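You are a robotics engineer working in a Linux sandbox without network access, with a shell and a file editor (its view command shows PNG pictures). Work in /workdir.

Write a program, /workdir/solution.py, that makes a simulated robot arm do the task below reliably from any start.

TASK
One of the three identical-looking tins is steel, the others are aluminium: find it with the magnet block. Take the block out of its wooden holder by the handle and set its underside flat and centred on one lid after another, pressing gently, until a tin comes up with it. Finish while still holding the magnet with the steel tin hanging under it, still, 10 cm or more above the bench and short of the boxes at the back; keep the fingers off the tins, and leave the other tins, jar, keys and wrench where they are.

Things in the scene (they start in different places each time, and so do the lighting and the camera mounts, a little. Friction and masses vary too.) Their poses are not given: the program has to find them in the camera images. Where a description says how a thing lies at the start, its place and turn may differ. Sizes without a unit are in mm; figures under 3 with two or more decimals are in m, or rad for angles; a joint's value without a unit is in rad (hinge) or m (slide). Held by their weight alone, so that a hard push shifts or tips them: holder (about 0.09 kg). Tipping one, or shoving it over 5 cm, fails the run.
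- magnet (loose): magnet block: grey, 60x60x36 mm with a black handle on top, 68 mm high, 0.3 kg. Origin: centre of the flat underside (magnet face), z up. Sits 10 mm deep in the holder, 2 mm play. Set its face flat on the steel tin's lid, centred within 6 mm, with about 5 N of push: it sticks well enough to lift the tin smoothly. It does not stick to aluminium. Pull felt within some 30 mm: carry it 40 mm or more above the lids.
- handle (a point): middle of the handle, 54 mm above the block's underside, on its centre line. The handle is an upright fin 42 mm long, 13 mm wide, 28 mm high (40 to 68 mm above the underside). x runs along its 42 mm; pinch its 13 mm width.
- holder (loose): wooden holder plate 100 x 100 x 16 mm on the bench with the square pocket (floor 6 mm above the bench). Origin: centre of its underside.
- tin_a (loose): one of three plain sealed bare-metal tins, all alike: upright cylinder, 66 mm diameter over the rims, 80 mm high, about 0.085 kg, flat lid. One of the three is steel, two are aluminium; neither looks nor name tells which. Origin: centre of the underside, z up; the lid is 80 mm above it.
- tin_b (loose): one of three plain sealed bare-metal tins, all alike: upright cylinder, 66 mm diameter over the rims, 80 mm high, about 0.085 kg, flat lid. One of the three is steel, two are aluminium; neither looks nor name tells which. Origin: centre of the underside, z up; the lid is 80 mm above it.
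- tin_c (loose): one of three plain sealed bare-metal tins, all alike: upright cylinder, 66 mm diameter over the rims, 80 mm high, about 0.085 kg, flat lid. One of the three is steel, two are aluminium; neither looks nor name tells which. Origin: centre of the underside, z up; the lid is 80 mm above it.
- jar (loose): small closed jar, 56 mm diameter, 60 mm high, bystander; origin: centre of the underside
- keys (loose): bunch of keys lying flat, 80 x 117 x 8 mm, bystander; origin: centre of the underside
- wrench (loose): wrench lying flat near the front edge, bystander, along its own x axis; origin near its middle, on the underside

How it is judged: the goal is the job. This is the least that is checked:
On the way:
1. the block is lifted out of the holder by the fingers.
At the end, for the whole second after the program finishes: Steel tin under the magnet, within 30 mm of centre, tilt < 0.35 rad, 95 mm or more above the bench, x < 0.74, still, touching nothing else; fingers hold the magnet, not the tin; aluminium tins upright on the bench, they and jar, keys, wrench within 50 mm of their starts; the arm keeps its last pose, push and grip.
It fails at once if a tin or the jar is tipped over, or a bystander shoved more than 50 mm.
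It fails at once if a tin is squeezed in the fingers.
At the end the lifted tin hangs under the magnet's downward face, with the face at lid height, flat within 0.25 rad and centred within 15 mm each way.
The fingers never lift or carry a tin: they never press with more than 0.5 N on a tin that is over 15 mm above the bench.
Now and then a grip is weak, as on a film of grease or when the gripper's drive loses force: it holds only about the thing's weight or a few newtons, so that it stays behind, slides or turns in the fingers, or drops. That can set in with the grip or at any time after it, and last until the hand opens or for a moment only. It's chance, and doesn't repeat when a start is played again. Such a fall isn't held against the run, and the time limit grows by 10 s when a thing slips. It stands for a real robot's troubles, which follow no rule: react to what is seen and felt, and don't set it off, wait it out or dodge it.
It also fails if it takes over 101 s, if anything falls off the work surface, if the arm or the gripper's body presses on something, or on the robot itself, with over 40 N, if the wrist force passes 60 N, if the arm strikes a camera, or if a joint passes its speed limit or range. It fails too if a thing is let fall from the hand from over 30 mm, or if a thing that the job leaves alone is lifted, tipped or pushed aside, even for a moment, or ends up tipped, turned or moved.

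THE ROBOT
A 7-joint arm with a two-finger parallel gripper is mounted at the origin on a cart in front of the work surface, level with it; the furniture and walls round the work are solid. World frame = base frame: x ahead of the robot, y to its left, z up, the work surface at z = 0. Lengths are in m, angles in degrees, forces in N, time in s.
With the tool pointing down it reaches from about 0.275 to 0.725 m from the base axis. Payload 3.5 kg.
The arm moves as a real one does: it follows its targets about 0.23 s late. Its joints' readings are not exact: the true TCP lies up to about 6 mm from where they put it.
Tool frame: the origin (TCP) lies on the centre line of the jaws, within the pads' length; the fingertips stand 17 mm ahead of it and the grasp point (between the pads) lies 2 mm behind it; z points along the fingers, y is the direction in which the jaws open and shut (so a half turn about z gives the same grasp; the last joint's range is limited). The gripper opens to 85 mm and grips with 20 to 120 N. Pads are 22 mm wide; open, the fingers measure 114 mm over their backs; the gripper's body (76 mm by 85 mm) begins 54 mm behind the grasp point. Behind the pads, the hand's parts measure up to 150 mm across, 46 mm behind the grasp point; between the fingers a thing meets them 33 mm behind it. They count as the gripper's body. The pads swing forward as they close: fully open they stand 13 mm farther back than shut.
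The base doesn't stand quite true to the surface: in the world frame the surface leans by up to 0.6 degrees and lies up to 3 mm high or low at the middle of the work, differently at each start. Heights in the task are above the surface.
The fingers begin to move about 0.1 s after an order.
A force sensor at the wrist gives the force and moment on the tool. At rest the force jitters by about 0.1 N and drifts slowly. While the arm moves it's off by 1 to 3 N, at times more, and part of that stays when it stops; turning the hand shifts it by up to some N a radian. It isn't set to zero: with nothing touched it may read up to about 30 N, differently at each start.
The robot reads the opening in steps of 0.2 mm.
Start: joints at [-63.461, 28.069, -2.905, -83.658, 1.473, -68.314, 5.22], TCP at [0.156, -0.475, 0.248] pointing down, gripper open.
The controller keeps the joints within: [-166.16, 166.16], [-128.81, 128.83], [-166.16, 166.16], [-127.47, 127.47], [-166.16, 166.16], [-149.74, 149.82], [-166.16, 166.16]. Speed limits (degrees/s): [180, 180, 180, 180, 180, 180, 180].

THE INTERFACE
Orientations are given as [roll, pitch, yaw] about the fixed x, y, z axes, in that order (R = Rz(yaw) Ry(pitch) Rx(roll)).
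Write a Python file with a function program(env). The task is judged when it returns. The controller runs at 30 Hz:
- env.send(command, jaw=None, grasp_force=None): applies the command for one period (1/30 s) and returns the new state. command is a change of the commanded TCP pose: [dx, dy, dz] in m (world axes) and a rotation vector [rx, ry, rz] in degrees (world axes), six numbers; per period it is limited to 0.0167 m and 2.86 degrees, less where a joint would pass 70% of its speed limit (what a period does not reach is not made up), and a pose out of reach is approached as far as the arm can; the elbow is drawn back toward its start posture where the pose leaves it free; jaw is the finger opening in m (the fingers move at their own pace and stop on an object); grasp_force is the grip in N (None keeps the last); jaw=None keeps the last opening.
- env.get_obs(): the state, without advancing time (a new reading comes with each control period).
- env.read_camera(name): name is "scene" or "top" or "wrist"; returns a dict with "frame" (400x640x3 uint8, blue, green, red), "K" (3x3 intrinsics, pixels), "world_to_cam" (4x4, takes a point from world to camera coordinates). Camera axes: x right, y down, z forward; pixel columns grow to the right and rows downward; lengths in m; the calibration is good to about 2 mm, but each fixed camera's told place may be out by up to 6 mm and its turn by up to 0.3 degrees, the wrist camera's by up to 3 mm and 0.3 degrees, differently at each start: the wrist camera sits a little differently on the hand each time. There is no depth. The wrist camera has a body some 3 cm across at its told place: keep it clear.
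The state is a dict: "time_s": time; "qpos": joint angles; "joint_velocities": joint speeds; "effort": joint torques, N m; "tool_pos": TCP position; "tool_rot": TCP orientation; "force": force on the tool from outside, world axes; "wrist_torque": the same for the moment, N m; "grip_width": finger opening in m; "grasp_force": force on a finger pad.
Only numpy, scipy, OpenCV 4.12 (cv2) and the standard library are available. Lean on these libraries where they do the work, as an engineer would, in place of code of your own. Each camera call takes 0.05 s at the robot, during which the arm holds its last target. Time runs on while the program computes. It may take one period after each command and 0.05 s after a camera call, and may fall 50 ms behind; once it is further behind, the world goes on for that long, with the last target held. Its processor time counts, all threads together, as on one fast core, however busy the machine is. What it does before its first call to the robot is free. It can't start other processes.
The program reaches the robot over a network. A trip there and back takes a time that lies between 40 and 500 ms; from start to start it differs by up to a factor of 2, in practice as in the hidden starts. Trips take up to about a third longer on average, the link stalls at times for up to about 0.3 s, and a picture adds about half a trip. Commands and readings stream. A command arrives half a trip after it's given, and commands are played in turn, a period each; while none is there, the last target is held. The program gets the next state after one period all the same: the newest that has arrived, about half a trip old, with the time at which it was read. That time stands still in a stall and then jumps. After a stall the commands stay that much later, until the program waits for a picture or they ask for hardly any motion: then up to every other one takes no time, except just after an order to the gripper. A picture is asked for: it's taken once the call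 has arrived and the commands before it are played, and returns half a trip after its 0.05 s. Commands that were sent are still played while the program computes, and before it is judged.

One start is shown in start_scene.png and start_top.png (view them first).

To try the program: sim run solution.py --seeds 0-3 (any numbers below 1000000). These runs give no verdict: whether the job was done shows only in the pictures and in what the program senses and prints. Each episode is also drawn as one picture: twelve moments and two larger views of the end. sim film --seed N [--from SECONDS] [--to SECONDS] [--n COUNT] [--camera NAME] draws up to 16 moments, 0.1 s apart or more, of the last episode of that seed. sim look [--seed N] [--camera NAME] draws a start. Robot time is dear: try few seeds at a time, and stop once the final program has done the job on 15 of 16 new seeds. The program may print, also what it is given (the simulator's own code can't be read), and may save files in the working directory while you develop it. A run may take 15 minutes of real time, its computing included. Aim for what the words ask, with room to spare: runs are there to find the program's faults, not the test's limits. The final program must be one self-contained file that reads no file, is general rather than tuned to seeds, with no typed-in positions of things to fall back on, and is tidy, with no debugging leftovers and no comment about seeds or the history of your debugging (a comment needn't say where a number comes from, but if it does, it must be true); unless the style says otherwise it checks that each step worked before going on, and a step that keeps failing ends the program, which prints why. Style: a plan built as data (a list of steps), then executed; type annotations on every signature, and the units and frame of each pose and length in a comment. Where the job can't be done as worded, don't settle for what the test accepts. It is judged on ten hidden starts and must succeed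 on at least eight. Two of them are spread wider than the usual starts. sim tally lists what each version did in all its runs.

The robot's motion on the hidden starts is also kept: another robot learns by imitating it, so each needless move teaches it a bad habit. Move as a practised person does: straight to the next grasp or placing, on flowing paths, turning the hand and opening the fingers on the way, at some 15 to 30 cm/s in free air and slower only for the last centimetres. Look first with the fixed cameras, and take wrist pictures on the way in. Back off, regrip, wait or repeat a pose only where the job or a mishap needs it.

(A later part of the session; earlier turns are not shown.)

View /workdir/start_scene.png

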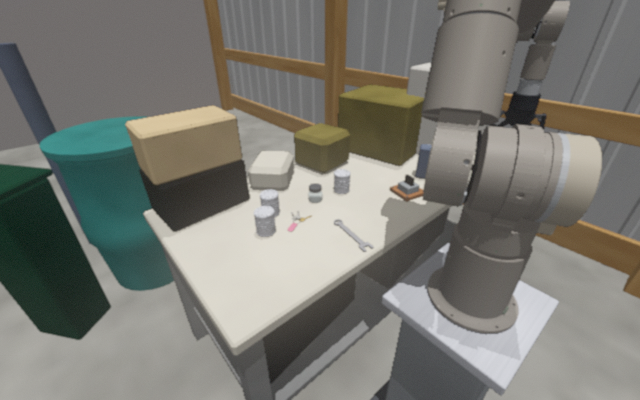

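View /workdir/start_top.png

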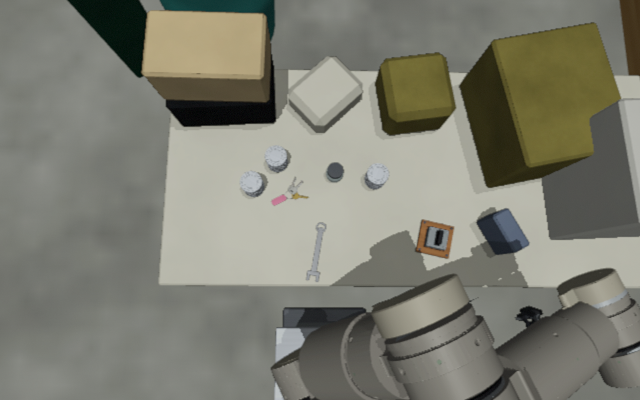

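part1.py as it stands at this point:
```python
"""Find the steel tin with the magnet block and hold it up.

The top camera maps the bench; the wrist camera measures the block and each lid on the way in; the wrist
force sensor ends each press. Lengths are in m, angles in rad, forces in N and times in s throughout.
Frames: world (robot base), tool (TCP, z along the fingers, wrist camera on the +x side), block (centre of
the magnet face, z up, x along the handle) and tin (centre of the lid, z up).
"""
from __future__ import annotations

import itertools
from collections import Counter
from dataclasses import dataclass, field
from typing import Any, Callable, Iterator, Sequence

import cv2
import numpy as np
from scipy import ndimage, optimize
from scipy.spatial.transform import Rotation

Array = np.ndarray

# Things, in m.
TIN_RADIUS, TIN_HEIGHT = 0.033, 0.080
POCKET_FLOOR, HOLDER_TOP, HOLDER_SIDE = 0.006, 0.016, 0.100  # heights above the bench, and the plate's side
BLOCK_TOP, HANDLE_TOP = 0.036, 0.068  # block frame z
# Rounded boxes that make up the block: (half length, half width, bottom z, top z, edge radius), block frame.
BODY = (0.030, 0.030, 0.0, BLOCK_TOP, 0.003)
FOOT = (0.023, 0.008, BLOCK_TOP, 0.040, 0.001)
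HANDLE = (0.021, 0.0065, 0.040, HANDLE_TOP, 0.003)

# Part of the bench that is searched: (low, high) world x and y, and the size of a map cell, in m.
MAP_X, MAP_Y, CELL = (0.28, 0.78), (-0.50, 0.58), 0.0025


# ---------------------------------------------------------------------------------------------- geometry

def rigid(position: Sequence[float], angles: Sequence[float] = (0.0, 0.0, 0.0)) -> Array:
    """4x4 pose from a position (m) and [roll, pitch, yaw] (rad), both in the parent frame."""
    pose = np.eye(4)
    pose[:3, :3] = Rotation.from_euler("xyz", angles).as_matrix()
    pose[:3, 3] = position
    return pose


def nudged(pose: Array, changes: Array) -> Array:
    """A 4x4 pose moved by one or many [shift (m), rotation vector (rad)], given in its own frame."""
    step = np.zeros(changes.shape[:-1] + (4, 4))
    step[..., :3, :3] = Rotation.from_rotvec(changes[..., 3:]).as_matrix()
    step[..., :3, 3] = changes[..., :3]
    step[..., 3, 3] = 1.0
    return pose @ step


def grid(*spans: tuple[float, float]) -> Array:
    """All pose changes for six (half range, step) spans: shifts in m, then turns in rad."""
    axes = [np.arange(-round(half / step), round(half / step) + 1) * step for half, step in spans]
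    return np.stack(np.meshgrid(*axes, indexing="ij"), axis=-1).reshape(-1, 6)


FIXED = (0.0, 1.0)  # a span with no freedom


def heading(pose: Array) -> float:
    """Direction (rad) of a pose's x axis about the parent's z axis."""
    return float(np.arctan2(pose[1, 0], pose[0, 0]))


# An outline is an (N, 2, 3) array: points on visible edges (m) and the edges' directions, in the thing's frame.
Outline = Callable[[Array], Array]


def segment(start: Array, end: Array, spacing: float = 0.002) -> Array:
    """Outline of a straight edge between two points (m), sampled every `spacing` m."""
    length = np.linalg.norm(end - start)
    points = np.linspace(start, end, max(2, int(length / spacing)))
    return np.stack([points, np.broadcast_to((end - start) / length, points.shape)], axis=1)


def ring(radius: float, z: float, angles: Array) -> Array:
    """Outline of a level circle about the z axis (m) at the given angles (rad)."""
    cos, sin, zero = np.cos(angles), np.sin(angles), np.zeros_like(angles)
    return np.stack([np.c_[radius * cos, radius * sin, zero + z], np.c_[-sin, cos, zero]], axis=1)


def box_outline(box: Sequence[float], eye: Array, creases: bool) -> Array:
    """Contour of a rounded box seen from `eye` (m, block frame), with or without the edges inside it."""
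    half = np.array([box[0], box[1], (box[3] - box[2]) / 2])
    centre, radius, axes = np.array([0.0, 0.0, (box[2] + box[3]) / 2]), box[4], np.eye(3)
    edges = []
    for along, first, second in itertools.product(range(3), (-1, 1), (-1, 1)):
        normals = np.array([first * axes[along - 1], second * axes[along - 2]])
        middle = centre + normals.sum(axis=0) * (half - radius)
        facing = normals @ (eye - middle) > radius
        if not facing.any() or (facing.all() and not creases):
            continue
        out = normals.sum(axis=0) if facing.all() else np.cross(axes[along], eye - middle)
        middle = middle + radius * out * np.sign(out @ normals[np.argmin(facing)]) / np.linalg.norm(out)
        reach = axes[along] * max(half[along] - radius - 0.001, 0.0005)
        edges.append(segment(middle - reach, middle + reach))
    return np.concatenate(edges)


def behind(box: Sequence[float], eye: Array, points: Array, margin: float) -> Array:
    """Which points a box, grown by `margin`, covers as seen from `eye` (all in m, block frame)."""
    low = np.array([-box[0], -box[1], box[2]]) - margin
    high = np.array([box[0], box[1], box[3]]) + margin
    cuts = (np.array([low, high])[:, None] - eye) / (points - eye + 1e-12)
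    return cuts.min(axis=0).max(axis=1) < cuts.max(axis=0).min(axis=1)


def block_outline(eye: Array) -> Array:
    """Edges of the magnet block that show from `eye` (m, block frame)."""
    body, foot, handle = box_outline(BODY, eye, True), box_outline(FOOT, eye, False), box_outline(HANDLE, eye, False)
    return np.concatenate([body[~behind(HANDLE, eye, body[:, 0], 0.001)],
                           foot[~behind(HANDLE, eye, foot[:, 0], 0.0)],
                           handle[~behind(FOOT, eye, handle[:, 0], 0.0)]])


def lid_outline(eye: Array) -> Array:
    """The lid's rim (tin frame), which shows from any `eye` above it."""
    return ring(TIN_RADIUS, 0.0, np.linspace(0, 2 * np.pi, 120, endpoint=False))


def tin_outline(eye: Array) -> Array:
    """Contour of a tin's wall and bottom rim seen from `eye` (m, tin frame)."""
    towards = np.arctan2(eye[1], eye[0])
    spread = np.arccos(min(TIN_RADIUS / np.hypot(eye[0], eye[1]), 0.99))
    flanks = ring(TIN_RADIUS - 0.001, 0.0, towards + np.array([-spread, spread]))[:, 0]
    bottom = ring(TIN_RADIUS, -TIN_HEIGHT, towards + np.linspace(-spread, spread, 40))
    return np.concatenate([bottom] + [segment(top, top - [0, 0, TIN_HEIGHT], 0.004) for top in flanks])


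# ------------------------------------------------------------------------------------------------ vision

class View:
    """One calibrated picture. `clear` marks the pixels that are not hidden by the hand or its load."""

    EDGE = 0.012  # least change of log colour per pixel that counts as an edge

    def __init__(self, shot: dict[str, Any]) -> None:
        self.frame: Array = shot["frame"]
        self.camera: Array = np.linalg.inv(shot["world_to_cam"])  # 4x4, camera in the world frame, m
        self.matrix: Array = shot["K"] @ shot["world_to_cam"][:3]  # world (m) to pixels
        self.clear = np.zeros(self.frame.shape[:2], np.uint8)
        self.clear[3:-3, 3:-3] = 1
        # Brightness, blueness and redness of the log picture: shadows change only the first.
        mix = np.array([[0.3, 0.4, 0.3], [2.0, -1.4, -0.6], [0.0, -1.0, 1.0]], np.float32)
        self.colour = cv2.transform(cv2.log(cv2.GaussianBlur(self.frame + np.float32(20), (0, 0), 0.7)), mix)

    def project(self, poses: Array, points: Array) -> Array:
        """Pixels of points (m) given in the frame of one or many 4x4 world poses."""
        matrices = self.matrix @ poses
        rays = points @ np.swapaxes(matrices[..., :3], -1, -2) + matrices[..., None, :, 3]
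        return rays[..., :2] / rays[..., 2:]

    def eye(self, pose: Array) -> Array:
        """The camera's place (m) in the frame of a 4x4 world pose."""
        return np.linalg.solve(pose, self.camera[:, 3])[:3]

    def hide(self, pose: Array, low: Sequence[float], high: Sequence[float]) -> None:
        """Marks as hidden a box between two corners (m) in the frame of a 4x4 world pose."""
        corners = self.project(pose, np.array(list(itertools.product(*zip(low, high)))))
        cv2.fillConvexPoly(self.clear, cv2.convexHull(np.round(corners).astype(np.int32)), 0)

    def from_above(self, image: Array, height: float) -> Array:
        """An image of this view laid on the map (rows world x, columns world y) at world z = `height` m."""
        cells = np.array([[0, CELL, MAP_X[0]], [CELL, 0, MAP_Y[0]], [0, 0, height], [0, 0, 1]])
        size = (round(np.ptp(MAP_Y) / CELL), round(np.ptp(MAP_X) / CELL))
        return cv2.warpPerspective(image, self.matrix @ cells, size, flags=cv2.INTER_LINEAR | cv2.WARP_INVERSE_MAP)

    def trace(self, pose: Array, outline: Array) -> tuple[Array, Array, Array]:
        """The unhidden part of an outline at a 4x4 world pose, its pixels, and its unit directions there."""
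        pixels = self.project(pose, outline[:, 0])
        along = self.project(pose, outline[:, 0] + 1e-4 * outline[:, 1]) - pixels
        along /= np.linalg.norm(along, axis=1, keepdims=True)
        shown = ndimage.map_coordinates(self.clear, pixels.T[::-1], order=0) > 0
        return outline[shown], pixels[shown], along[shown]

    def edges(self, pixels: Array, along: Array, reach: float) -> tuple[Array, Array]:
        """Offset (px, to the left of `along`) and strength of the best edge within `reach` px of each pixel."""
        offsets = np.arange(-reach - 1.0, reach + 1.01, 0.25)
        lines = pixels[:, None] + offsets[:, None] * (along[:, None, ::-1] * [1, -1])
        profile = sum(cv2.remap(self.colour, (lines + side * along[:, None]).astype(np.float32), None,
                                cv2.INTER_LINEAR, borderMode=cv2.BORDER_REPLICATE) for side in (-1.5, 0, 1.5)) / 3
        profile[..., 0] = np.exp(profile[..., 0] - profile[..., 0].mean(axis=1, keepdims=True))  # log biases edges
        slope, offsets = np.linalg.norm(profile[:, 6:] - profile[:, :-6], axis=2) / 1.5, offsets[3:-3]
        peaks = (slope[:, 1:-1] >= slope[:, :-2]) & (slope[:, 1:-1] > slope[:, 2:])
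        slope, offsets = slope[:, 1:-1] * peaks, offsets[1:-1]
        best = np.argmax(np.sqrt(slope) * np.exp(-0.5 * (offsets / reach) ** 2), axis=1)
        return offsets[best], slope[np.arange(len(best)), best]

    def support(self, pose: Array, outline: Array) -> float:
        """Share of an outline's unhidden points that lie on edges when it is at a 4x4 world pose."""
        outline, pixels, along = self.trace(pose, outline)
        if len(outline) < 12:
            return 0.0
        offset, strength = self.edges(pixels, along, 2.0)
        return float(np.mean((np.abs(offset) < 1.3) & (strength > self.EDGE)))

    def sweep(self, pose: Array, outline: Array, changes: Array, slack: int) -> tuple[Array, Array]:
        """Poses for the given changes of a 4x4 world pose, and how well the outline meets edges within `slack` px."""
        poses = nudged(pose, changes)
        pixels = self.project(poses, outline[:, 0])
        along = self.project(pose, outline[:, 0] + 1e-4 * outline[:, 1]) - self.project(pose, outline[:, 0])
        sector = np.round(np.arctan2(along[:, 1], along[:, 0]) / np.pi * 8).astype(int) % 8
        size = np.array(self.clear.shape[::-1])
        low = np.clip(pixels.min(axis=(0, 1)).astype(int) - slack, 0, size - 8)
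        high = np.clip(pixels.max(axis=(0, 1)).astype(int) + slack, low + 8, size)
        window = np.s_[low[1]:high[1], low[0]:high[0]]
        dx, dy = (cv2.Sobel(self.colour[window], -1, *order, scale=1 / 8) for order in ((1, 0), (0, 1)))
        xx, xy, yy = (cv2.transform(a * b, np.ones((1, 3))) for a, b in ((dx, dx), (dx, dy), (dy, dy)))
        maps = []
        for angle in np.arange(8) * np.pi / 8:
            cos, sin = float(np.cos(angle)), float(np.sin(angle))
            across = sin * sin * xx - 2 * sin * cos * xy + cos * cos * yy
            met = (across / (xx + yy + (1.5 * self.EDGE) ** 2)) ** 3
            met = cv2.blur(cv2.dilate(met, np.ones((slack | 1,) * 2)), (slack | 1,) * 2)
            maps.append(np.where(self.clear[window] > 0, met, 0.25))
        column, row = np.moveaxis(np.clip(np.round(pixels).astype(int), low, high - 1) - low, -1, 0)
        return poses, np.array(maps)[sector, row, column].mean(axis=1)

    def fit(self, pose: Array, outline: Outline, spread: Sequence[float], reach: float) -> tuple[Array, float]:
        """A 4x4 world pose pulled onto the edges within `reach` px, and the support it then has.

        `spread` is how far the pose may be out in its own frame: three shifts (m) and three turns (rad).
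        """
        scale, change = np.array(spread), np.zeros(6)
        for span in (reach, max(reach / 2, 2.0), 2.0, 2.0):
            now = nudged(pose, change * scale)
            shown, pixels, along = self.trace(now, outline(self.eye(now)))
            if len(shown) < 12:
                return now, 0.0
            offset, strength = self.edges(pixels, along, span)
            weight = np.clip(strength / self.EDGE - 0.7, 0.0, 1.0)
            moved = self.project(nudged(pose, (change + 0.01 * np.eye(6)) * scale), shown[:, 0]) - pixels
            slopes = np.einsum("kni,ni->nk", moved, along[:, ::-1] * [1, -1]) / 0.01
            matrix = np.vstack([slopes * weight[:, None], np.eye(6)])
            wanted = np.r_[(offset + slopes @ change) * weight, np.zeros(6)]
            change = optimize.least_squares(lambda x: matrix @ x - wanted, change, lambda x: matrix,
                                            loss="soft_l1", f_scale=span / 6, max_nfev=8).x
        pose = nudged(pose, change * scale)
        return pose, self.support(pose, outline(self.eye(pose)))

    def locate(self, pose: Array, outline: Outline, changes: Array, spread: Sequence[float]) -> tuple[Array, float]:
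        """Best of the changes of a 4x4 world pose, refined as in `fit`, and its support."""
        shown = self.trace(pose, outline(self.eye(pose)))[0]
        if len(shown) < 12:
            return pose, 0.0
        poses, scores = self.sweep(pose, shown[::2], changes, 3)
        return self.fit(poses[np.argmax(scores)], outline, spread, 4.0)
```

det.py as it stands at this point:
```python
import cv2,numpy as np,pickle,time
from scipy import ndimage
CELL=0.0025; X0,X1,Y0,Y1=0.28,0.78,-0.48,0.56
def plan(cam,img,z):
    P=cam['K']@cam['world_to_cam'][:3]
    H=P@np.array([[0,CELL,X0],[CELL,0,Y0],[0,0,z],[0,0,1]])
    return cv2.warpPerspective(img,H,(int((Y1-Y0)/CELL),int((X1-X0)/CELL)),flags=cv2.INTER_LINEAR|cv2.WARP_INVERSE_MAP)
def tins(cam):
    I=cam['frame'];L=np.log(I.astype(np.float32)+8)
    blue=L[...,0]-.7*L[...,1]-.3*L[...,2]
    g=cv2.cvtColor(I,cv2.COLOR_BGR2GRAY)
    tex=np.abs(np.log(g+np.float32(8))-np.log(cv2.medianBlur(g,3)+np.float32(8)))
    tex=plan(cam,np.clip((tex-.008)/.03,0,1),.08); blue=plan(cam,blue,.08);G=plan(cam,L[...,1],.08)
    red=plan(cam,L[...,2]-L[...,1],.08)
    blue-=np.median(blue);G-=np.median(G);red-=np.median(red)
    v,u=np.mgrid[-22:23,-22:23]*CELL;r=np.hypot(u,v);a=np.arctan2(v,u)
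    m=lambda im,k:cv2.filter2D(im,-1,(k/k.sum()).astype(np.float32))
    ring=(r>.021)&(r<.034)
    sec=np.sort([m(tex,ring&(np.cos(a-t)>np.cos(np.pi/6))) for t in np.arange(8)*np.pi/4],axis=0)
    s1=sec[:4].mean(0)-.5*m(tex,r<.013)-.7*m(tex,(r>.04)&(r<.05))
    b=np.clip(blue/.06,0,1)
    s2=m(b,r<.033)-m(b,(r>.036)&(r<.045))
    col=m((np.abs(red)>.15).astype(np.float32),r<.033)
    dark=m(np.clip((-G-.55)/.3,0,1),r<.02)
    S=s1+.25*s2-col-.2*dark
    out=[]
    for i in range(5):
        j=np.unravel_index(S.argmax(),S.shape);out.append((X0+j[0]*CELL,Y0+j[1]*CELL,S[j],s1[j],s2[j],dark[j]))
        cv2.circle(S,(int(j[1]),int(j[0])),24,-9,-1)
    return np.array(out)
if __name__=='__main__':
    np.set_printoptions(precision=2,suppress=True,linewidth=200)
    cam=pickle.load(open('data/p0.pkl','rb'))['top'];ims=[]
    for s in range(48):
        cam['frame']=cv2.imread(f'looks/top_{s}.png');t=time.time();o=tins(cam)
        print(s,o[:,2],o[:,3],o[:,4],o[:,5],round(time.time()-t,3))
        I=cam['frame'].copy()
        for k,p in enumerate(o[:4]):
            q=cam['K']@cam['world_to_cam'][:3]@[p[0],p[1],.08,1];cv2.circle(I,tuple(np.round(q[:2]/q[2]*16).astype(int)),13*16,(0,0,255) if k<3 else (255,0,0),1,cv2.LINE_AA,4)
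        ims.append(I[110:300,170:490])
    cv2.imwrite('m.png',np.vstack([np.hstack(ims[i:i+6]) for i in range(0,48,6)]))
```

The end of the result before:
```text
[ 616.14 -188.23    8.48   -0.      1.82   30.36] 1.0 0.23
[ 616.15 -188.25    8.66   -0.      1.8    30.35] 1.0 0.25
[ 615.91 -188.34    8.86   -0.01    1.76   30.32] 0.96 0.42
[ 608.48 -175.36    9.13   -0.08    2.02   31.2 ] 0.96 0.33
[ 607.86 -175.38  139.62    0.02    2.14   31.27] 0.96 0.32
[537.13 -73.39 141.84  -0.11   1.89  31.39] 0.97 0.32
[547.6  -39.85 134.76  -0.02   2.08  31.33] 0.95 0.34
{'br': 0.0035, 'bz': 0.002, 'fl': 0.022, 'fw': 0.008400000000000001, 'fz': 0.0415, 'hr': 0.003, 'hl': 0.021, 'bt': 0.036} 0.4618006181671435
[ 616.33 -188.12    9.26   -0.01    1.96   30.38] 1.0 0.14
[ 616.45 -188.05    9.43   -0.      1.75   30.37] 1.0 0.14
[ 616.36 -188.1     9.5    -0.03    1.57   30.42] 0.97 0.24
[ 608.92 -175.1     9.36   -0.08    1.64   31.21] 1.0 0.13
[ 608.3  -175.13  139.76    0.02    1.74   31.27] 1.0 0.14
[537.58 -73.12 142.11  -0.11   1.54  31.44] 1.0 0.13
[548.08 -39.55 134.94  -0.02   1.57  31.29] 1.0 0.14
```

```bash
cd /workdir; python3 - <<'E'
s=open('part1.py').read()
s=s.replace('''Frames: world (robot base), tool (TCP, z along the fingers, wrist camera on the +x side), block (centre of
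the magnet face, z up, x along the handle) and tin (centre of the lid, z up).''','''Frames: world (robot base), hand (at the TCP, x towards the wrist camera, z up when the fingers point down),
block (centre of the magnet face, z up, x along the handle) and tin (centre of the lid, z up).''')
s=s.replace('import itertools\n','import copy\nimport itertools\n').replace('Iterator, ','')
s=s.replace('FOOT = (0.023, 0.008, BLOCK_TOP, 0.040, 0.001)','FOOT = (0.022, 0.0083, BLOCK_TOP, 0.041, 0.001)')
a=s.index('    def hide(');b=s.index('    def from_above')
s=s[:a]+'''    def without(self, pose: Array, hull: Array) -> View:
        """This view less the part covered by a convex hull of points (m) in the frame of a 4x4 world pose."""
        view = copy.copy(self)
        pixels = np.round(self.project(pose, hull)).astype(np.int32)
        view.clear = cv2.fillConvexPoly(self.clear.copy(), cv2.convexHull(pixels), 0)
        return view

'''+s[b:]
a=s.index('    def sweep(');b=s.index('    def fit(')
s=s[:a]+'''    def edge_maps(self, slack: int) -> Array:
        """For eight directions, how clearly (0 to 1) an edge runs that way within `slack` px of each pixel."""
        if slack not in self.maps:
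            dx, dy = (cv2.Sobel(self.colour, -1, *order, scale=1 / 8) for order in ((1, 0), (0, 1)))
            xx, xy, yy = (cv2.transform(a * b, np.ones((1, 3))) for a, b in ((dx, dx), (dx, dy), (dy, dy)))
            total, size, maps = xx + yy + (1.5 * self.EDGE) ** 2, (slack, slack), []
            for angle in np.arange(8) * np.pi / 8:
                cos, sin = float(np.cos(angle)), float(np.sin(angle))
                share = (sin * sin * xx - 2 * sin * cos * xy + cos * cos * yy) / total
                maps.append(cv2.blur(cv2.dilate(cv2.pow(share, 3), np.ones(size)), size))
            self.maps[slack] = np.array(maps)
        return self.maps[slack]

    def sweep(self, pose: Array, outline: Outline, changes: Array, slack: int) -> tuple[Array, float]:
        """The change of a 4x4 world pose whose outline best meets edges within `slack` px, and its score."""
        shown, _, along = self.trace(pose, outline(self.eye(pose))[::2])
        if len(shown) < 6:
            return pose, 0.0
        poses = nudged(pose, changes)
        sector = np.round(np.arctan2(along[:, 1], along[:, 0]) / np.pi * 8).astype(int) % 8
        pixels = np.round(self.project(poses, shown[:, 0])).astype(int)
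        column, row = np.moveaxis(np.clip(pixels, 0, np.array(self.clear.shape[::-1]) - 1), -1, 0)
        scores = np.where(self.clear[row, column], self.edge_maps(slack)[sector, row, column], 0.25).mean(axis=1)
        return poses[np.argmax(scores)], float(scores.max())

'''+s[b:]
s=s[:s.index('        shown = self.trace(pose, outline(self.eye(pose)))[0]')]+'''        return self.fit(self.sweep(pose, outline, changes, 3)[0], outline, spread, 4.0)
'''
s=s.replace("        self.clear[3:-3, 3:-3] = 1\n","        self.clear[3:-3, 3:-3] = 1\n        self.maps: dict[int, Array] = {}\n")
s=s.replace('''def heading(''','''def corners(low: Sequence[float], high: Sequence[float]) -> Array:
    """The eight corners (m) of the box between two opposite ones."""
    return np.array(list(itertools.product(*zip(low, high))))


def heading(''')
open('part1.py','w').write(s)
E
cat > part2.py <<'E'


def map_point(row: float, column: float) -> Array:
    """World x and y (m) of a map cell."""
    return np.array([MAP_X[0] + row * CELL, MAP_Y[0] + column * CELL])


def find_holder(top: View) -> Array:
    """4x4 world pose of the block in its holder, from the orange plate and the dark handle on it."""
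    _, blue, red = cv2.split(top.from_above(top.colour, HOLDER_TOP))
    orange = (red - np.median(red) > 0.13) & (blue - np.median(blue) < -0.15)
    contours = cv2.findContours(orange.astype(np.uint8), cv2.RETR_EXTERNAL, cv2.CHAIN_APPROX_NONE)[0]
    squares = [box for box in map(cv2.minAreaRect, contours)
               if np.allclose(np.array(box[1]) * CELL, HOLDER_SIDE, atol=0.015)]
    if not squares:
        raise StepFailed("the holder is not in the top picture")
    (column, row), _, angle = min(squares, key=lambda box: np.abs(np.array(box[1]) * CELL - HOLDER_SIDE).sum())
    poses = [rigid([*map_point(row, column), POCKET_FLOOR], [0, 0, np.radians(turn - angle)]) for turn in (0, 90)]
    return min(poses, key=lambda pose: handle_brightness(top, pose))


def handle_brightness(view: View, block: Array) -> float:
    """Mean log brightness along the handle's ridge, were the block at this 4x4 world pose."""
    ridge = np.linspace([-0.018, 0, HANDLE_TOP - 0.003], [0.018, 0, HANDLE_TOP - 0.003], 15)
    return float(ndimage.map_coordinates(view.colour[..., 0], view.project(block, ridge).T[::-1], order=1).mean())


def find_tins(top: View) -> list[Array]:
    """4x4 world poses of the three lids: discs with a glinting rim, bluer than the bench unless washed out."""
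    grey = cv2.cvtColor(top.frame, cv2.COLOR_BGR2GRAY)
    glint = np.abs(np.log((grey + np.float32(8)) / (cv2.medianBlur(grey, 3) + np.float32(8))))
    glint = top.from_above(np.clip((glint - 0.008) / 0.03, 0, 1), TIN_HEIGHT)
    light, blue, red = (layer - np.median(layer) for layer in cv2.split(top.from_above(top.colour, TIN_HEIGHT)))
    rows, columns = np.mgrid[-22:23, -22:23] * CELL
    radius, angle = np.hypot(rows, columns), np.arctan2(rows, columns)

    def mean(image: Array, inner: float, outer: float, part: Array | bool = True) -> Array:
        """Mean of a map over (part of) the ring between two radii (m) round each cell."""
        kernel = (radius >= inner) & (radius < outer) & part
        return cv2.filter2D(image.astype(np.float32), -1, kernel / kernel.sum())

    sectors = [mean(glint, 0.021, 0.034, np.cos(angle - turn) > 0.866) for turn in np.arange(8) * np.pi / 4]
    rim = np.sort(sectors, axis=0)[:4].mean(axis=0) - 0.5 * mean(glint, 0, 0.013) - 0.7 * mean(glint, 0.04, 0.05)
    bluish = np.clip(blue / 0.11, 0, 1)
    disc = mean(bluish, 0, 0.033) - mean(bluish, 0.036, 0.045)
    darker = np.clip((mean(light, 0.04, 0.05) - mean(light, 0, 0.02) - 0.15) / 0.3, 0, 1)  # the jar's lid
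    score = rim + 0.25 * disc - 0.2 * darker - mean(np.abs(red) > 0.13, 0, 0.033)
    lids = []
    for _ in range(3):
        _, best, _, (column, row) = cv2.minMaxLoc(score)
        if best < 0.08:
            raise StepFailed(f"only {len(lids)} of the three tins show in the top picture")
        lids.append(rigid([*map_point(row, column), TIN_HEIGHT]))
        cv2.circle(score, (column, row), round(0.06 / CELL), -1.0, -1)
    return lids


# ------------------------------------------------------------------------------------------------- robot

PERIOD = 1 / 30  # s
START_TCP = (0.156, -0.475, 0.248)  # m, world: the controller's first target, which its commands change
POINTING_DOWN = rigid([0, 0, 0], [np.pi, 0, 0])  # the robot's tool frame in the hand frame
FINGERTIP, PAD_HALF = 0.017, 0.011  # m: fingertips below the TCP, and half the pads' width (hand x)
JAW_OPEN, JAW_EASED = 0.040, 0.026  # m: for taking the block, and for renewing the grip
HANDLE_GRIPPED = (0.008, 0.017)  # m: openings at which the fingers are on the handle
GRIP = 70.0  # N
FAST, BRISK, SLOW = 0.27, 0.16, 0.07  # m/s: across the bench, up and down, the last centimetres
TURN_RATE = 1.2  # rad/s
BLEND = 0.4  # s over which speed and direction change
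BUMP = 12.0  # N: a force this far from the one at a move's start stops the move


class StepFailed(Exception):
    """A step's check did not pass."""


class BlockLost(StepFailed):
    """The fingers no longer hold the block."""


class Arm:
    """The robot, moved by 4x4 world poses of the hand frame."""

    def __init__(self, env: Any) -> None:
        self.env = env
        self.state: dict[str, Any] = env.get_obs()
        self.target = rigid(START_TCP, [0, 0, heading(self.hand)])  # last pose commanded
        self.holding = False
        asked = self.state["time_s"]
        self.top = self.picture("top")
        self.mount = np.linalg.inv(self.hand) @ self.picture("wrist").camera  # wrist camera in the hand frame, m
        self.trip = max((self.state["time_s"] - asked) / 2 - 0.05, 0.06) / 1.5  # s, to the robot and back

    @property
    def hand(self) -> Array:
        """4x4 world pose of the hand in the newest reading."""
        return rigid(self.state["tool_pos"], np.radians(self.state["tool_rot"])) @ POINTING_DOWN

    def picture(self, name: str) -> View:
        """A new picture from the named camera."""
        view = View(self.env.read_camera(name))
        self.state = self.env.get_obs()
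        return view

    def look(self) -> tuple[View, Array]:
        """A wrist picture less the fingers, and the hand's 4x4 world pose when it was taken."""
        view = self.picture("wrist")
        self.check_hold()
        hand = view.camera @ np.linalg.inv(self.mount)
        inner = self.state["grip_width"] / 2 - 0.003
        for side in (-1, 1):
            pad = corners([-PAD_HALF, side * inner, -FINGERTIP - 0.002], [PAD_HALF + 0.003, side * (inner + 0.02), 0.03])
            view = view.without(hand, pad)
        return view.without(hand, corners([-0.04, -0.09, 0.018], [0.015, 0.09, 0.05])), hand

    def check_hold(self) -> None:
        """Raises BlockLost if the fingers have shut on nothing while they should hold the block."""
        if self.holding and self.state["grip_width"] < HANDLE_GRIPPED[0]:
            self.holding = False
            raise BlockLost("the block left the fingers")

    def send(self, pose: Array, jaw: float | None = None) -> None:
        """Commands a 4x4 world pose of the hand, and a finger opening (m), for one period."""
        turn = Rotation.from_matrix(pose[:3, :3] @ self.target[:3, :3].T).as_rotvec(degrees=True)
        self.state = self.env.send(np.r_[pose[:3, 3] - self.target[:3, 3], turn], jaw=jaw, grasp_force=GRIP)
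        self.target = pose
        self.check_hold()

    def wait(self, done: Callable[[], bool], limit: float, jaw: float | None = None) -> bool:
        """Holds the pose until `done`, for at most `limit` s more than a trip; tells whether it came about."""
        for _ in range(round((limit + self.trip) / PERIOD)):
            self.send(self.target, jaw)
            if done():
                return True
        return False

    def glide(self, *legs: tuple[Array, float], jaw: float | None = None) -> None:
        """One flowing move past (4x4 world pose, speed in m/s) waypoints to the last; a bump stops it."""
        poses = [self.target] + [pose for pose, _ in legs]
        points = np.array([np.r_[pose[:3, 3], Rotation.from_matrix(pose[:3, :3]).as_euler("xyz")] for pose in poses])
        points[:, 5] = np.unwrap(points[:, 5])
        spans = [max(np.linalg.norm(step[:3]) / speed, np.linalg.norm(step[3:]) / TURN_RATE, 1e-3)
                 for step, (_, speed) in zip(np.diff(points, axis=0), legs)]
        times = np.r_[0.0, np.cumsum(spans)]
        ticks = np.arange(PERIOD - BLEND / 2, times[-1] + BLEND / 2, PERIOD)
        window = np.hanning(round(BLEND / PERIOD) + 1)
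        path = np.array([np.interp(ticks, times, column) for column in points.T]).T
        path = ndimage.convolve1d(path, window / window.sum(), axis=0, mode="nearest")
        path[-1] = points[-1]
        forces = []
        for point in path:
            self.send(rigid(point[:3], point[3:]), jaw)
            forces.append(self.state["force"])
            if np.linalg.norm(forces[-1] - np.median(forces[-20:], axis=0)) > BUMP and len(forces) > self.deaf:
                self.back_off()
                raise StepFailed("the hand bumped into something")

    @property
    def deaf(self) -> int:
        """Periods at a move's start in which the readings still belong to the move before."""
        return round((self.trip + 0.5) / PERIOD)

    def back_off(self) -> None:
        """Takes the target back, as fast as the arm may, to just above where the hand last was."""
        goal = self.hand[:3, 3] + [0, 0, 0.005]
        for point in np.linspace(self.target[:3, 3], goal, int(np.linalg.norm(goal - self.target[:3, 3]) / 0.01) + 2)[1:]:
            self.send(moved_to(self.target, point))


def moved_to(pose: Array, position: Array) -> Array:
    """A 4x4 world pose with its origin put at a world position (m)."""
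    return rigid(position - pose[:3, 3]) @ pose


def raised(pose: Array, height: float) -> Array:
    """A 4x4 world pose moved up by `height` m."""
    return rigid([0, 0, height]) @ pose


# --------------------------------------------------------------------------------------------------- job

GRASP = rigid([0, 0, BLOCK_TOP + FINGERTIP + 0.006])  # hand in the block frame: fingertips 6 mm off the body
HANDLE_VIEW = rigid([-0.020, 0, 0.080])  # m, in the frame of the grasping hand: where the block is measured from
LID_VIEW_BACK = 0.050  # m short of a lid along hand x: the camera is over the lid and the block does not hide it
CARRY, TEST_LIFT, FINAL_LIFT = 0.058, 0.070, 0.130  # m, magnet face above the lids
FINAL_REACH = 0.66  # m from the base axis, at most, at the end: well short of the boxes
PUSH, TOUCH = 5.0, 1.5  # N: the press, and the rise in force that counts as touching
STIFFNESS = 9000.0  # N per m that the target is moved into a lid
CREEP_FROM, CREEP_PAST = 0.006, 0.010  # m above and below a lid's expected height
SEEN = 0.6  # support at which an outline counts as found
LEVEL = 1e-4  # rad: spread of a turn that a fit is not to change
TRIES = 3


@dataclass
class Job:
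    """What is known of the scene. All poses are 4x4, in m."""
    arm: Arm
    block: Array = field(default_factory=lambda: np.eye(4))  # world frame, while the block is not held
    held: Array = field(default_factory=lambda: np.linalg.inv(GRASP))  # block in the hand frame
    lids: list[Array] = field(default_factory=list)  # world frame, in the order of trying
    yaw: float = 0.0  # rad, world: the hand's heading over the tins
    jaw_centre: float = 0.0  # m, hand y: where the wrist camera sees the middle of the jaws
    slipping: bool = False  # the block has moved in the fingers since they last closed


@dataclass(frozen=True)
class Step:
    """An action and the tin (index into Job.lids) that it is about. It may return a plan that replaces the rest."""
    action: Callable[[Job, int], list[Step] | None]
    tin: int = 0


def facing_out(block: Array) -> Array:
    """Of a block's two equivalent 4x4 world poses, the one that keeps the last joint well within its range."""
    outward = np.arctan2(block[1, 3], block[0, 3]) + np.radians(30)
    return block if np.cos(heading(block) - outward) > 0 else block @ rigid([0, 0, 0], [0, 0, np.pi])


def levelled(pose: Array) -> Array:
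    """A 4x4 pose less any roll and pitch too small for the wrist camera to tell from level."""
    if pose[2, 2] > np.cos(np.radians(4)):
        return rigid(pose[:3, 3], [0, 0, heading(pose)])
    return pose


def seat(job: Job, tin: int, height: float = 0.0, back: float = 0.0) -> Array:
    """4x4 world pose of the hand with the magnet face level, `height` m over a lid and `back` m short of it."""
    face = rigid(job.lids[tin][:3, 3], [0, 0, job.yaw]) @ rigid([-back, 0, height])
    return face @ np.linalg.inv(levelled(job.held))


def look_past_block(job: Job) -> tuple[View, Array]:
    """Measures the block in the hand; returns the wrist picture less the block, and its 4x4 world pose."""
    view, hand = job.arm.look()
    spread = [0.01, 0.01, 0.01, 0.01, 0.1, 0.02]
    block, support = view.locate(hand @ job.held, block_outline,
                                 grid((0.004, 0.001), (0.004, 0.001), (0.004, 0.004), FIXED, FIXED, FIXED), spread)
    if support < 0.85:
        shifts = grid((0.015, 0.001), (0.003, 0.001), (0.02, 0.004), FIXED, FIXED, FIXED)
        starts = [hand @ rigid([0, 0, -0.006], [0, pitch, 0]) @ np.linalg.inv(GRASP) for pitch in np.arange(-6, 7) * 0.1]
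        block, support = max([(block, support)] + [view.locate(start, block_outline, shifts, spread) for start in starts],
                             key=lambda found: found[1])
    if support < SEEN:
        raise StepFailed("the block cannot be made out in the hand")
    held = np.linalg.inv(hand) @ block
    change = np.linalg.inv(job.held) @ held
    if np.linalg.norm(change[:3, 3]) > 0.004 or change[2, 2] < np.cos(np.radians(4)):
        job.slipping = True
    job.slipping |= job.arm.state["grasp_force"] < GRIP / 2
    job.held = held
    print("held", np.round(held[:3, 3] * 1000, 1), np.round(Rotation.from_matrix(held[:3, :3]).as_euler("xyz", degrees=True), 1), round(support, 2), job.slipping)  # DEV
    return view.without(block, corners([-0.0315, -0.0315, 0], [0.0315, 0.0315, BLOCK_TOP])), block


def tin_evidence(job: Job, tin: int) -> tuple[float, float]:
    """Support (0 to 1) in a new wrist picture for the tin standing on the bench, and for it hanging."""
    view, block = look_past_block(job)
    around = np.linspace(0, 2 * np.pi, 24)
    hull = np.concatenate([ring(TIN_RADIUS + 0.002, z, around)[:, 0] for z in (0.0, -TIN_HEIGHT)])
    shifts = grid((0.003, 0.001), (0.003, 0.001), FIXED, FIXED, FIXED, FIXED)
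    spread = [0.001, 0.001, 0.001, LEVEL, LEVEL, LEVEL]
    standing = view.without(block, hull).locate(job.lids[tin], tin_outline, shifts, spread)[1]
    hanging = view.without(job.lids[tin], hull).locate(block, tin_outline, shifts, spread)[1]
    print("standing, hanging", round(standing, 2), round(hanging, 2))  # DEV
    return standing, hanging


def close_on_handle(job: Job) -> None:
    """Shuts the fingers where they are and checks that they hold the handle firmly."""
    arm = job.arm
    if not arm.wait(lambda: arm.state["grasp_force"] > 0.8 * GRIP, 1.2, jaw=0.0):
        raise BlockLost("the grip did not build up")
    if not HANDLE_GRIPPED[0] < arm.state["grip_width"] < HANDLE_GRIPPED[1]:
        raise BlockLost("the fingers missed the handle")
    arm.holding, job.slipping = True, False


def survey(job: Job, tin: int) -> None:
    """Maps the holder and the tins, and puts the tins in the order that makes the shortest round."""
    top = job.arm.top
    job.block = facing_out(find_holder(top))

    def length(lids: Sequence[Array]) -> float:
        """Length (m) of the way from the holder over these lids, the earlier legs being the surer to be made."""
        legs = np.diff([pose[:2, 3] for pose in (job.block, *lids)], axis=0)
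        return float(np.linalg.norm(legs, axis=1) @ [3, 2, 1])

    job.lids = list(min(itertools.permutations(find_tins(top)), key=length))
    ahead = np.mean(job.lids, axis=0)[:2, 3] - job.block[:2, 3]
    # The camera leads the way, and stays off the side of the boxes.
    job.yaw = float(np.clip(np.arctan2(ahead[1], ahead[0]), np.radians(65), np.radians(100)))
    print("block", job.block[:3, 3].round(3), "lids", [lid[:2, 3].round(3) for lid in job.lids], "trip", job.arm.trip)  # DEV


def approach_block(job: Job, tin: int) -> None:
    """Moves over the block, setting the fingers on the way, and measures it with the wrist camera."""
    job.arm.glide((job.block @ GRASP @ HANDLE_VIEW, FAST), jaw=JAW_OPEN)
    view, hand = job.arm.look()
    changes = grid((0.024, 0.0015), (0.024, 0.0015), (0.008, 0.008), FIXED, FIXED, (0.08, 0.08))
    block, support = view.locate(job.block, block_outline, changes, [0.01, 0.01, 0.01, 0.02, 0.02, 0.1])
    if support < SEEN:
        raise BlockLost("the block is not where it was expected")
    print("block", np.round(block[:3, 3] * 1000, 1), np.round(Rotation.from_matrix(block[:3, :3]).as_euler("xyz", degrees=True), 1), round(support, 2))  # DEV
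    job.block = levelled(block)
    job.jaw_centre = find_jaw_centre(view, hand, job.arm.state["grip_width"])
    print("jaw", job.jaw_centre)  # DEV


def find_jaw_centre(view: View, hand: Array, opening: float) -> float:
    """Hand y (m) midway between the pads, `opening` m apart, as the wrist camera sees them: its mounting error."""
    places = np.arange(-0.005, 0.005, 0.0001)
    found = []
    for side in (-1, 1):
        points = np.array([[x, side * opening / 2 + y, -FINGERTIP + 0.002] for y in places for x in (-0.006, 0, 0.006)])
        light = ndimage.map_coordinates(view.colour[..., 0], view.project(hand, points).T[::-1], order=1)
        found.append(places[np.argmin(side * np.gradient(light.reshape(-1, 3).mean(axis=1)))])
    print("pads", np.round(found, 4))  # DEV
    return float(np.mean(found)) if abs(found[0] - found[1]) < 0.003 else 0.0


def grasp_block(job: Job, tin: int) -> None:
    """Lowers the fingers round the handle and grips it."""
    job.held = np.linalg.inv(GRASP @ rigid([0, -job.jaw_centre, 0]))
    grasp = job.block @ np.linalg.inv(job.held)
    job.arm.glide((grasp @ rigid([0, 0, 0.045]), BRISK), (grasp @ rigid([0, 0, 0.015]), BRISK), (grasp, SLOW))
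    close_on_handle(job)


def approach_lid(job: Job, tin: int) -> None:
    """Carries the block, clear of all lids, to just short of a tin and measures the lid from there."""
    arm, goal = job.arm, seat(job, tin, CARRY, LID_VIEW_BACK)
    rise = goal[2, 3] - arm.target[2, 3]
    climb = [(raised(arm.target, 0.015), SLOW), (raised(arm.target, rise - 0.005), FAST)] if rise > 0.03 else []
    arm.glide(*climb, (goal, FAST))
    view, _ = look_past_block(job)
    changes = grid((0.024, 0.001), (0.024, 0.001), (0.008, 0.004), FIXED, FIXED, FIXED)
    lid, support = view.locate(job.lids[tin], lid_outline, changes, [0.01, 0.01, 0.01, LEVEL, LEVEL, LEVEL])
    print("lid", np.round(lid[:3, 3] * 1000, 1), round(support, 2))  # DEV
    if support < SEEN:
        raise StepFailed("the lid cannot be made out")
    job.lids[tin] = rigid(lid[:3, 3])


def press_lid(job: Job, tin: int) -> None:
    """Sets the magnet face on the lid and presses with about PUSH."""
    arm, seated = job.arm, seat(job, tin)
    arm.glide((seat(job, tin, 0.042), BRISK), (seat(job, tin, 0.018), BRISK), (seat(job, tin, CREEP_FROM), SLOW))
    # The force goes on rising for a trip and the arm's lag after it is felt, which sets the speed.
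    creep = float(np.clip(6.0 / STIFFNESS / (arm.trip + 0.15), 0.001, 0.003))
    forces, heights = [arm.state["force"][2]], [arm.hand[2, 3]]
    while arm.target[2, 3] > seated[2, 3] - CREEP_PAST:
        arm.send(raised(arm.target, -creep * PERIOD))
        forces.append(arm.state["force"][2])
        heights.append(arm.hand[2, 3])
        free = np.median(forces[-24:])
        settling = np.ptp(heights[-6:]) > 0.002  # the sensor is less true while the arm brakes
        if forces[-1] - free > (2 * TOUCH if settling else TOUCH):
            contact = heights[-1]
            arm.send(raised(arm.target, contact - PUSH / STIFFNESS - arm.target[2, 3]))
            arm.wait(lambda: False, 0.35)
            print("contact", round((contact - seated[2, 3]) * 1000, 2), "push", round(arm.state["force"][2] - free, 1), round(arm.state["time_s"], 1))  # DEV
            if arm.state["force"][2] - free > 0.6 * PUSH:
                job.lids[tin] = raised(job.lids[tin], contact - seated[2, 3])
                return
    raise StepFailed("no lid was felt under the magnet")


def renew_slipping_grip(job: Job, tin: int) -> None:
    """While the lid bears the block, grips afresh at the middle of the handle if the block has been slipping."""
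    arm = job.arm
    if not job.slipping and arm.state["grasp_force"] > GRIP / 2:
        return
    print("The grip is weak: renewing it while the lid bears the block.")
    job.block = levelled(look_past_block(job)[1])
    job.held = np.linalg.inv(GRASP @ rigid([0, -job.jaw_centre, 0]))
    arm.holding = False
    arm.wait(lambda: arm.state["grip_width"] > HANDLE_GRIPPED[1], 0.8, jaw=JAW_EASED)
    arm.glide((job.block @ np.linalg.inv(job.held), SLOW))
    close_on_handle(job)


def lift_and_look(job: Job, tin: int) -> list[Step] | None:
    """Lifts the block straight up; only a tin plainly seen to stay behind lets the search go on."""
    start = job.arm.target
    job.arm.glide((raised(start, 0.008), SLOW), (raised(start, TEST_LIFT), BRISK))
    standing, hanging = tin_evidence(job, tin)
    if standing > SEEN and standing > hanging + 0.3:
        print(f"Tin {tin + 1} stayed on the bench.")
        return None
    return [Step(hold_up, tin)]


def hold_up(job: Job, tin: int) -> list[Step] | None:
    """Raises the tin to its final height and checks that it hangs there in a steady grip."""
    arm = job.arm
    if not job.slipping:
        top = seat(job, tin, FINAL_LIFT)
        inward = min(1.0, FINAL_REACH / np.hypot(*top[:2, 3]))
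        arm.glide((raised(top, -0.02), BRISK), (moved_to(top, top[:3, 3] * [inward, inward, 1]), BRISK))
        standing, hanging = tin_evidence(job, tin)
        if hanging < 0.5 or standing > hanging:
            print(f"Tin {tin + 1} does not hang under the magnet.")
            return search(tin + 1, 3)
    if job.slipping:
        return trial(tin)[1:] + search(tin + 1, 3)
    print(f"Tin {tin + 1} is the steel one; it hangs under the magnet.")
    return []


def find_block(job: Job, tin: int) -> None:
    """Opens the fingers, looks down from where the block was lost, and finds it on the bench or on a lid."""
    arm = job.arm
    above = rigid([*job.block[:2, 3], 0.21], [0, 0, heading(arm.target)]) @ rigid([-0.03, 0, 0])
    if arm.target[2, 3] < 0.17:
        arm.wait(lambda: arm.state["grip_width"] > HANDLE_GRIPPED[1], 0.8, jaw=JAW_OPEN)
        arm.glide((raised(arm.target, 0.18 - arm.target[2, 3]), BRISK), (above, BRISK))
    else:
        arm.glide((above, BRISK), jaw=JAW_OPEN)
    view, hand = arm.look()
    block, support = search_block(view, hand)
    print("found", np.round(block[:3, 3] * 1000, 1), np.round(Rotation.from_matrix(block[:3, :3]).as_euler("xyz", degrees=True), 1), round(support, 2))  # DEV
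    if support < 0.75:
        raise StepFailed("the block is not standing anywhere under the hand")
    job.block = facing_out(levelled(block))


def search_block(view: View, hand: Array) -> tuple[Array, float]:
    """4x4 world pose and support of the best upright block in a wrist picture taken at 4x4 world pose `hand`."""
    middle = (hand @ [0.04, 0, 0, 1])[:2]
    wide = grid((0.14, 0.004), (0.14, 0.004), FIXED, FIXED, FIXED, FIXED)
    rough = [view.sweep(rigid([*middle, z], [0, 0, yaw]), block_outline, wide, 7)
             for z in (0.003, TIN_HEIGHT) for yaw in np.arange(18) * np.pi / 18]
    near = grid((0.006, 0.001), (0.006, 0.001), (0.012, 0.006), FIXED, FIXED, (0.06, 0.06))
    found = [view.locate(pose, block_outline, near, [0.01, 0.01, 0.02, 0.15, 0.15, 0.1])
             for pose, _ in sorted(rough, key=lambda result: -result[1])[:6]]
    return max(found, key=lambda result: result[1])


def resume(job: Job, tin: int) -> list[Step] | None:
    """After a regrip: a block that was taken from a lid may have the steel tin on it, so that is tested first."""
    if job.block[2, 3] < TIN_HEIGHT / 2:
        return None
    under = int(np.argmin([np.linalg.norm(lid[:2, 3] - job.block[:2, 3]) for lid in job.lids]))
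    job.yaw = heading(job.block)
    return [Step(lift_and_look, under)] + search(tin + (under == tin), 3)


# -------------------------------------------------------------------------------------------------- plan

def trial(tin: int) -> list[Step]:
    """The steps that test one tin."""
    return [Step(action, tin) for action in (approach_lid, press_lid, renew_slipping_grip, lift_and_look)]


def search(first: int, count: int) -> list[Step]:
    """The steps that test `count` tins in turn, starting with number `first`."""
    return [step for tin in range(first, first + count) for step in trial(tin % 3)] + [Step(give_up)]


def give_up(job: Job, tin: int) -> list[Step]:
    """Ends a search in which no tin came up."""
    print("Stopping: none of the tins came up with the magnet.")
    return []


def recovery(tin: int) -> list[Step]:
    """The steps that take up a lost block and go on with the search at this tin."""
    return [Step(action, tin) for action in (find_block, approach_block, grasp_block, resume)] + search(tin, 3)


def program(env: Any) -> None:
    """Builds the plan and runs it, putting in recovery steps where a check fails."""
    job = Job(Arm(env))
    plan = [Step(survey), Step(approach_block), Step(grasp_block)] + search(0, 3)
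    failures: Counter[Step] = Counter()
    while plan:
        step, *plan = plan
        env.mark(step.action.__name__)  # DEV
        try:
            replacement = step.action(job, step.tin)
            plan = plan if replacement is None else replacement
        except StepFailed as failure:
            failures[step] += 1
            print(f"{step.action.__name__}: {failure}.")
            if failures[step] >= TRIES:
                print(f"Stopping: {step.action.__name__} failed {TRIES} times.")
                return
            if isinstance(failure, BlockLost):
                job.block = job.arm.hand @ job.held
                plan = recovery(step.tin)
            else:
                plan = [step] + plan
E
cat > wrap.py <<'E'


import pickle, os, traceback
_program = program
class Rec:
    def __init__(s, env): s.env=env; s.log=[]; s.pics=[]; s.tag=''; s.cmd=np.array(START_TCP,float); s.n=0
    def mark(s,t): s.tag=t; s.n=0
    def get_obs(s): return s.env.get_obs()
    def send(s,c,jaw=None,grasp_force=None):
        s.n+=1
        jaw=FAULT(s,jaw)
        o=s.env.send(c,jaw=jaw,grasp_force=grasp_force); s.cmd=s.cmd+c[:3]; s.log.append((s.tag,s.cmd,o)); return o
    def read_camera(s,n):
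        c=s.env.read_camera(n); s.pics.append((s.tag,n,c,s.env.get_obs(),len(s.log))); return c
def FAULT(s,jaw): return jaw
def program(env):
    r=Rec(env)
    try: _program(r)
    except Exception: print(traceback.format_exc())
    k=len(os.listdir('runs')); print('saved',k)
    pickle.dump((r.log,r.pics),open(f'runs/r{k}.pkl','wb'))
E
mkdir -p runs; cat > mk.sh <<'E'
cat part1.py part2.py > full.py; cat full.py wrap.py > dev.py; grep -v '# DEV$' full.py > solution.py
E
sh mk.sh; cat > t3.py <<'E'
from full import *
import pickle,glob,re,inspect,full
cam=pickle.load(open('data/p0.pkl','rb'))['top']
src=inspect.getsource(find_tins).replace('range(3)','range(4)').replace('if best < 0.08','B.append(round(best,2))\n        if 0');B=[];exec(src)
for f in sorted(glob.glob('looks/top_*')):
    cam['frame']=cv2.imread(f);v=View(cam);B.clear();find_tins(v);h=find_holder(v)
    print(f[10:-4],B,round(np.degrees(heading(facing_out(h)))),end=' | ')
E
python3 t3.py; sim run dev.py --seeds 2,6 || sim run dev.py --seeds 2-3
```

```text
0 [0.5, 0.46, 0.34, 0.14] -33 | 1 [0.57, 0.52, 0.39, 0.08] 32 | 10 [0.46, 0.46, 0.41, 0.13] -22 | 11 [0.53, 0.46, 0.41, 0.07] -33 | 12 [0.52, 0.51, 0.47, 0.1] -23 | 13 [0.58, 0.43, 0.36, 0.17] 12 | 14 [0.55, 0.44, 0.38, 0.16] 27 | 15 [0.31, 0.31, 0.23, 0.18] -31 | 16 [0.51, 0.49, 0.48, 0.06] -10 | 17 [0.53, 0.51, 0.45, 0.2] 4 | 18 [0.58, 0.57, 0.48, 0.23] -27 | 19 [0.51, 0.51, 0.47, 0.06] -29 | 2 [0.51, 0.44, 0.39, 0.07] -27 | 20 [0.5, 0.45, 0.37, 0.2] 3 | 21 [0.48, 0.47, 0.46, 0.1] -29 | 22 [0.5, 0.45, 0.39, 0.11] 10 | 23 [0.44, 0.36, 0.32, 0.13] -28 | 24 [0.32, 0.27, 0.17, 0.16] 0 | 25 [0.46, 0.46, 0.41, 0.18] -9 | 26 [0.47, 0.46, 0.36, 0.16] 15 | 27 [0.52, 0.41, 0.4, 0.11] -13 | 28 [0.37, 0.33, 0.28, 0.16] -31 | 29 [0.54, 0.52, 0.43, 0.1] -16 | 3 [0.56, 0.55, 0.54, 0.12] 6 | 30 [0.5, 0.46, 0.41, 0.06] 6 | 31 [0.61, 0.43, 0.37, 0.13] -2 | 32 [0.33, 0.29, 0.2, 0.08] -12 | 33 [0.28, 0.24, 0.2, 0.14] -16 | 34 [0.44, 0.42, 0.38, 0.14] 12 | 35 [0.49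, 0.41, 0.37, 0.2] 30 | 36 [0.53, 0.5, 0.49, 0.22] -6 | 37 [0.48, 0.43, 0.42, 0.11] 13 | 38 [0.57, 0.49, 0.47, 0.11] 9 | 39 [0.44, 0.43, 0.37, 0.12] 12 | 4 [0.38, 0.34, 0.24, 0.06] -27 | 40 [0.48, 0.43, 0.42, 0.18] -32 | 41 [0.52, 0.46, 0.41, 0.14] 23 | 42 [0.46, 0.4, 0.39, 0.14] 12 | 43 [0.56, 0.53, 0.48, 0.17] 25 | 44 [0.48, 0.44, 0.41, 0.09] 33 | 45 [0.48, 0.48, 0.38, 0.1] 23 | 46 [0.44, 0.4, 0.38, 0.2] 9 | 47 [0.49, 0.48, 0.47, 0.14] -25 | 5 [0.51, 0.49, 0.42, 0.15] -14 | 6 [0.32, 0.26, 0.26, 0.09] -14 | 7 [0.56, 0.53, 0.47, 0.1] -18 | 8 [0.48, 0.46, 0.39, 0.17] 33 | 9 [0.51, 0.5, 0.44, 0.11] 18 | seed 2: ran (28.59 s, 0.57 s of it while the program computed)
  peaks (forces smoothed over 0.04 s; joint_speed as a share of its limit): {'wrist_N': 10.49, 'joint_speed': 0.33}
  printed:
    block [ 0.527 -0.218  0.006] lids [array([ 0.61 , -0.122]), array([0.562, 0.098]), array([0.548, 0.292])] trip 0.15556666666666666
    block [ 524.2 -222.4    6.7] [  0.4   1.1 -28.5] 0.99
    pads [-0.0013 -0.0004]
    jaw -0.0008499999999999892
    held [ -0.3  -0.7 -60.2] [-0.1  1.4 -0. ] 1.0 False
    lid [ 614.1 -132.3   76.6] 1.0
    contact 5.17 push 7.6 10.4
    held [ -0.3  -0.8 -60.1] [-0.2  1.5 -0.1] 1.0 False
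    standing, hanging 0.0 0.0
    held [ -0.3  -0.8 -60.1] [-0.3  1.5 -0.1] 1.0 False
    standing, hanging 0.25 0.0
    Tin 1 does not hang under the magnet.
    held [ -0.4  -0.7 -60.5] [-0.4  1.2 -0. ] 1.0 False
    lid [567.5  95.9  76.8] 0.99
    contact 6.01 push 10.3 16.6
    held [ -0.4  -0.8 -59.8] [-0.4  1.6 -0.1] 1.0 False
    standing, hanging 0.84 0.0
    Tin 2 stayed on the bench.
    held [ -0.3  -0.8 -59.6] [-0.4  1.6 -0.1] 1.0 False
    lid [550.  291.6  79. ] 1.0
    contact 6.06 push 8.9 21.8
    held [ -0.4  -0.8 -59.8] [-0.4  1.5 -0. ] 1.0 False
    standing, hanging 1.0 0.0
    Tin 3 stayed on the bench.
    held [ -0.4  -0.8 -60.1] [-0.3  1.3 -0. ] 1.0 False
    lid [ 625.4 -108.9   77.8] 0.07
    approach_lid: the lid cannot be made out.
    held [ -0.4  -0.8 -60.1] [-0.3  1.6 -0.2] 1.0 False
    lid [ 614.2 -156.1   89.8] 0.0
    approach_lid: the lid cannot be made out.
    held [ -0.4  -0.8 -60.2] [-0.3  1.6 -0.2] 1.0 False
    lid [ 604.8 -154.6   89.8] 0.0
    approach_lid: the lid cannot be made out.
    Stopping: approach_lid failed 3 times.
    saved 0
seed 6: stopped at 21.48 s: the force at the wrist passed 60 N (21.48 s, 0.4 s of it while the program computed)
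  peaks (forces smoothed over 0.04 s; joint_speed as a share of its limit): {'wrist_N': 63.04, 'joint_speed': 0.29}
  printed:
    block [ 0.455 -0.149  0.006] lids [array([0.528, 0.04 ]), array([0.435, 0.192]), array([0.475, 0.315])] trip 0.16390000000000002
    block [ 456.  -151.4   14.5] [  0.1   2.5 -13.2] 0.98
    pads [-0.0023 -0.0007]
    jaw -0.001499999999999991
    held [  0.7  -1.1 -60.2] [-0.2  2.2  0. ] 1.0 False
    lid [536.4  36.9  79.9] 0.98
    contact 8.28 push 9.2 9.6
    held [  0.8  -1.2 -60.3] [-0.2  2.1  0. ] 1.0 False
    standing, hanging 0.44 0.0
    held [  0.8  -1.2 -60.2] [-0.3  2.1  0. ] 1.0 False
    standing, hanging 0.36 0.0
    Tin 1 does not hang under the magnet.
    held [  0.8  -1.2 -60.1] [-0.3  2.2  0. ] 1.0 False
    lid [441.  199.1  81.5] 0.99
    contact 7.64 push 24.9 15.8
    held [  0.8  -1.2 -60.2] [-0.2  2.1  0.1] 1.0 False
    standing, hanging 0.67 0.0
    Tin 2 stayed on the bench.
    held [  0.7  -1.2 -60.2] [-0.3  2.1 -0. ] 1.0 False
    lid [492.3 339.1  82. ] 0.56
    approach_lid: the lid cannot be made out.
    held [  0.7  -1.2 -60.3] [-0.2  2.1 -0. ] 1.0 False
    lid [496.8 339.8  67.6] 0.58
    approach_lid: the lid cannot be made out.
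    held [  0.7  -1.2 -60.3] [-0.3  2.1  0. ] 1.0 False
    lid [496.7 340.9  63.5] 0.7
seed 2 drawn, picture: /workdir/pics/film_5_2.png
seed 6 drawn, picture: /workdir/pics/film_5_6.png
2 run
```

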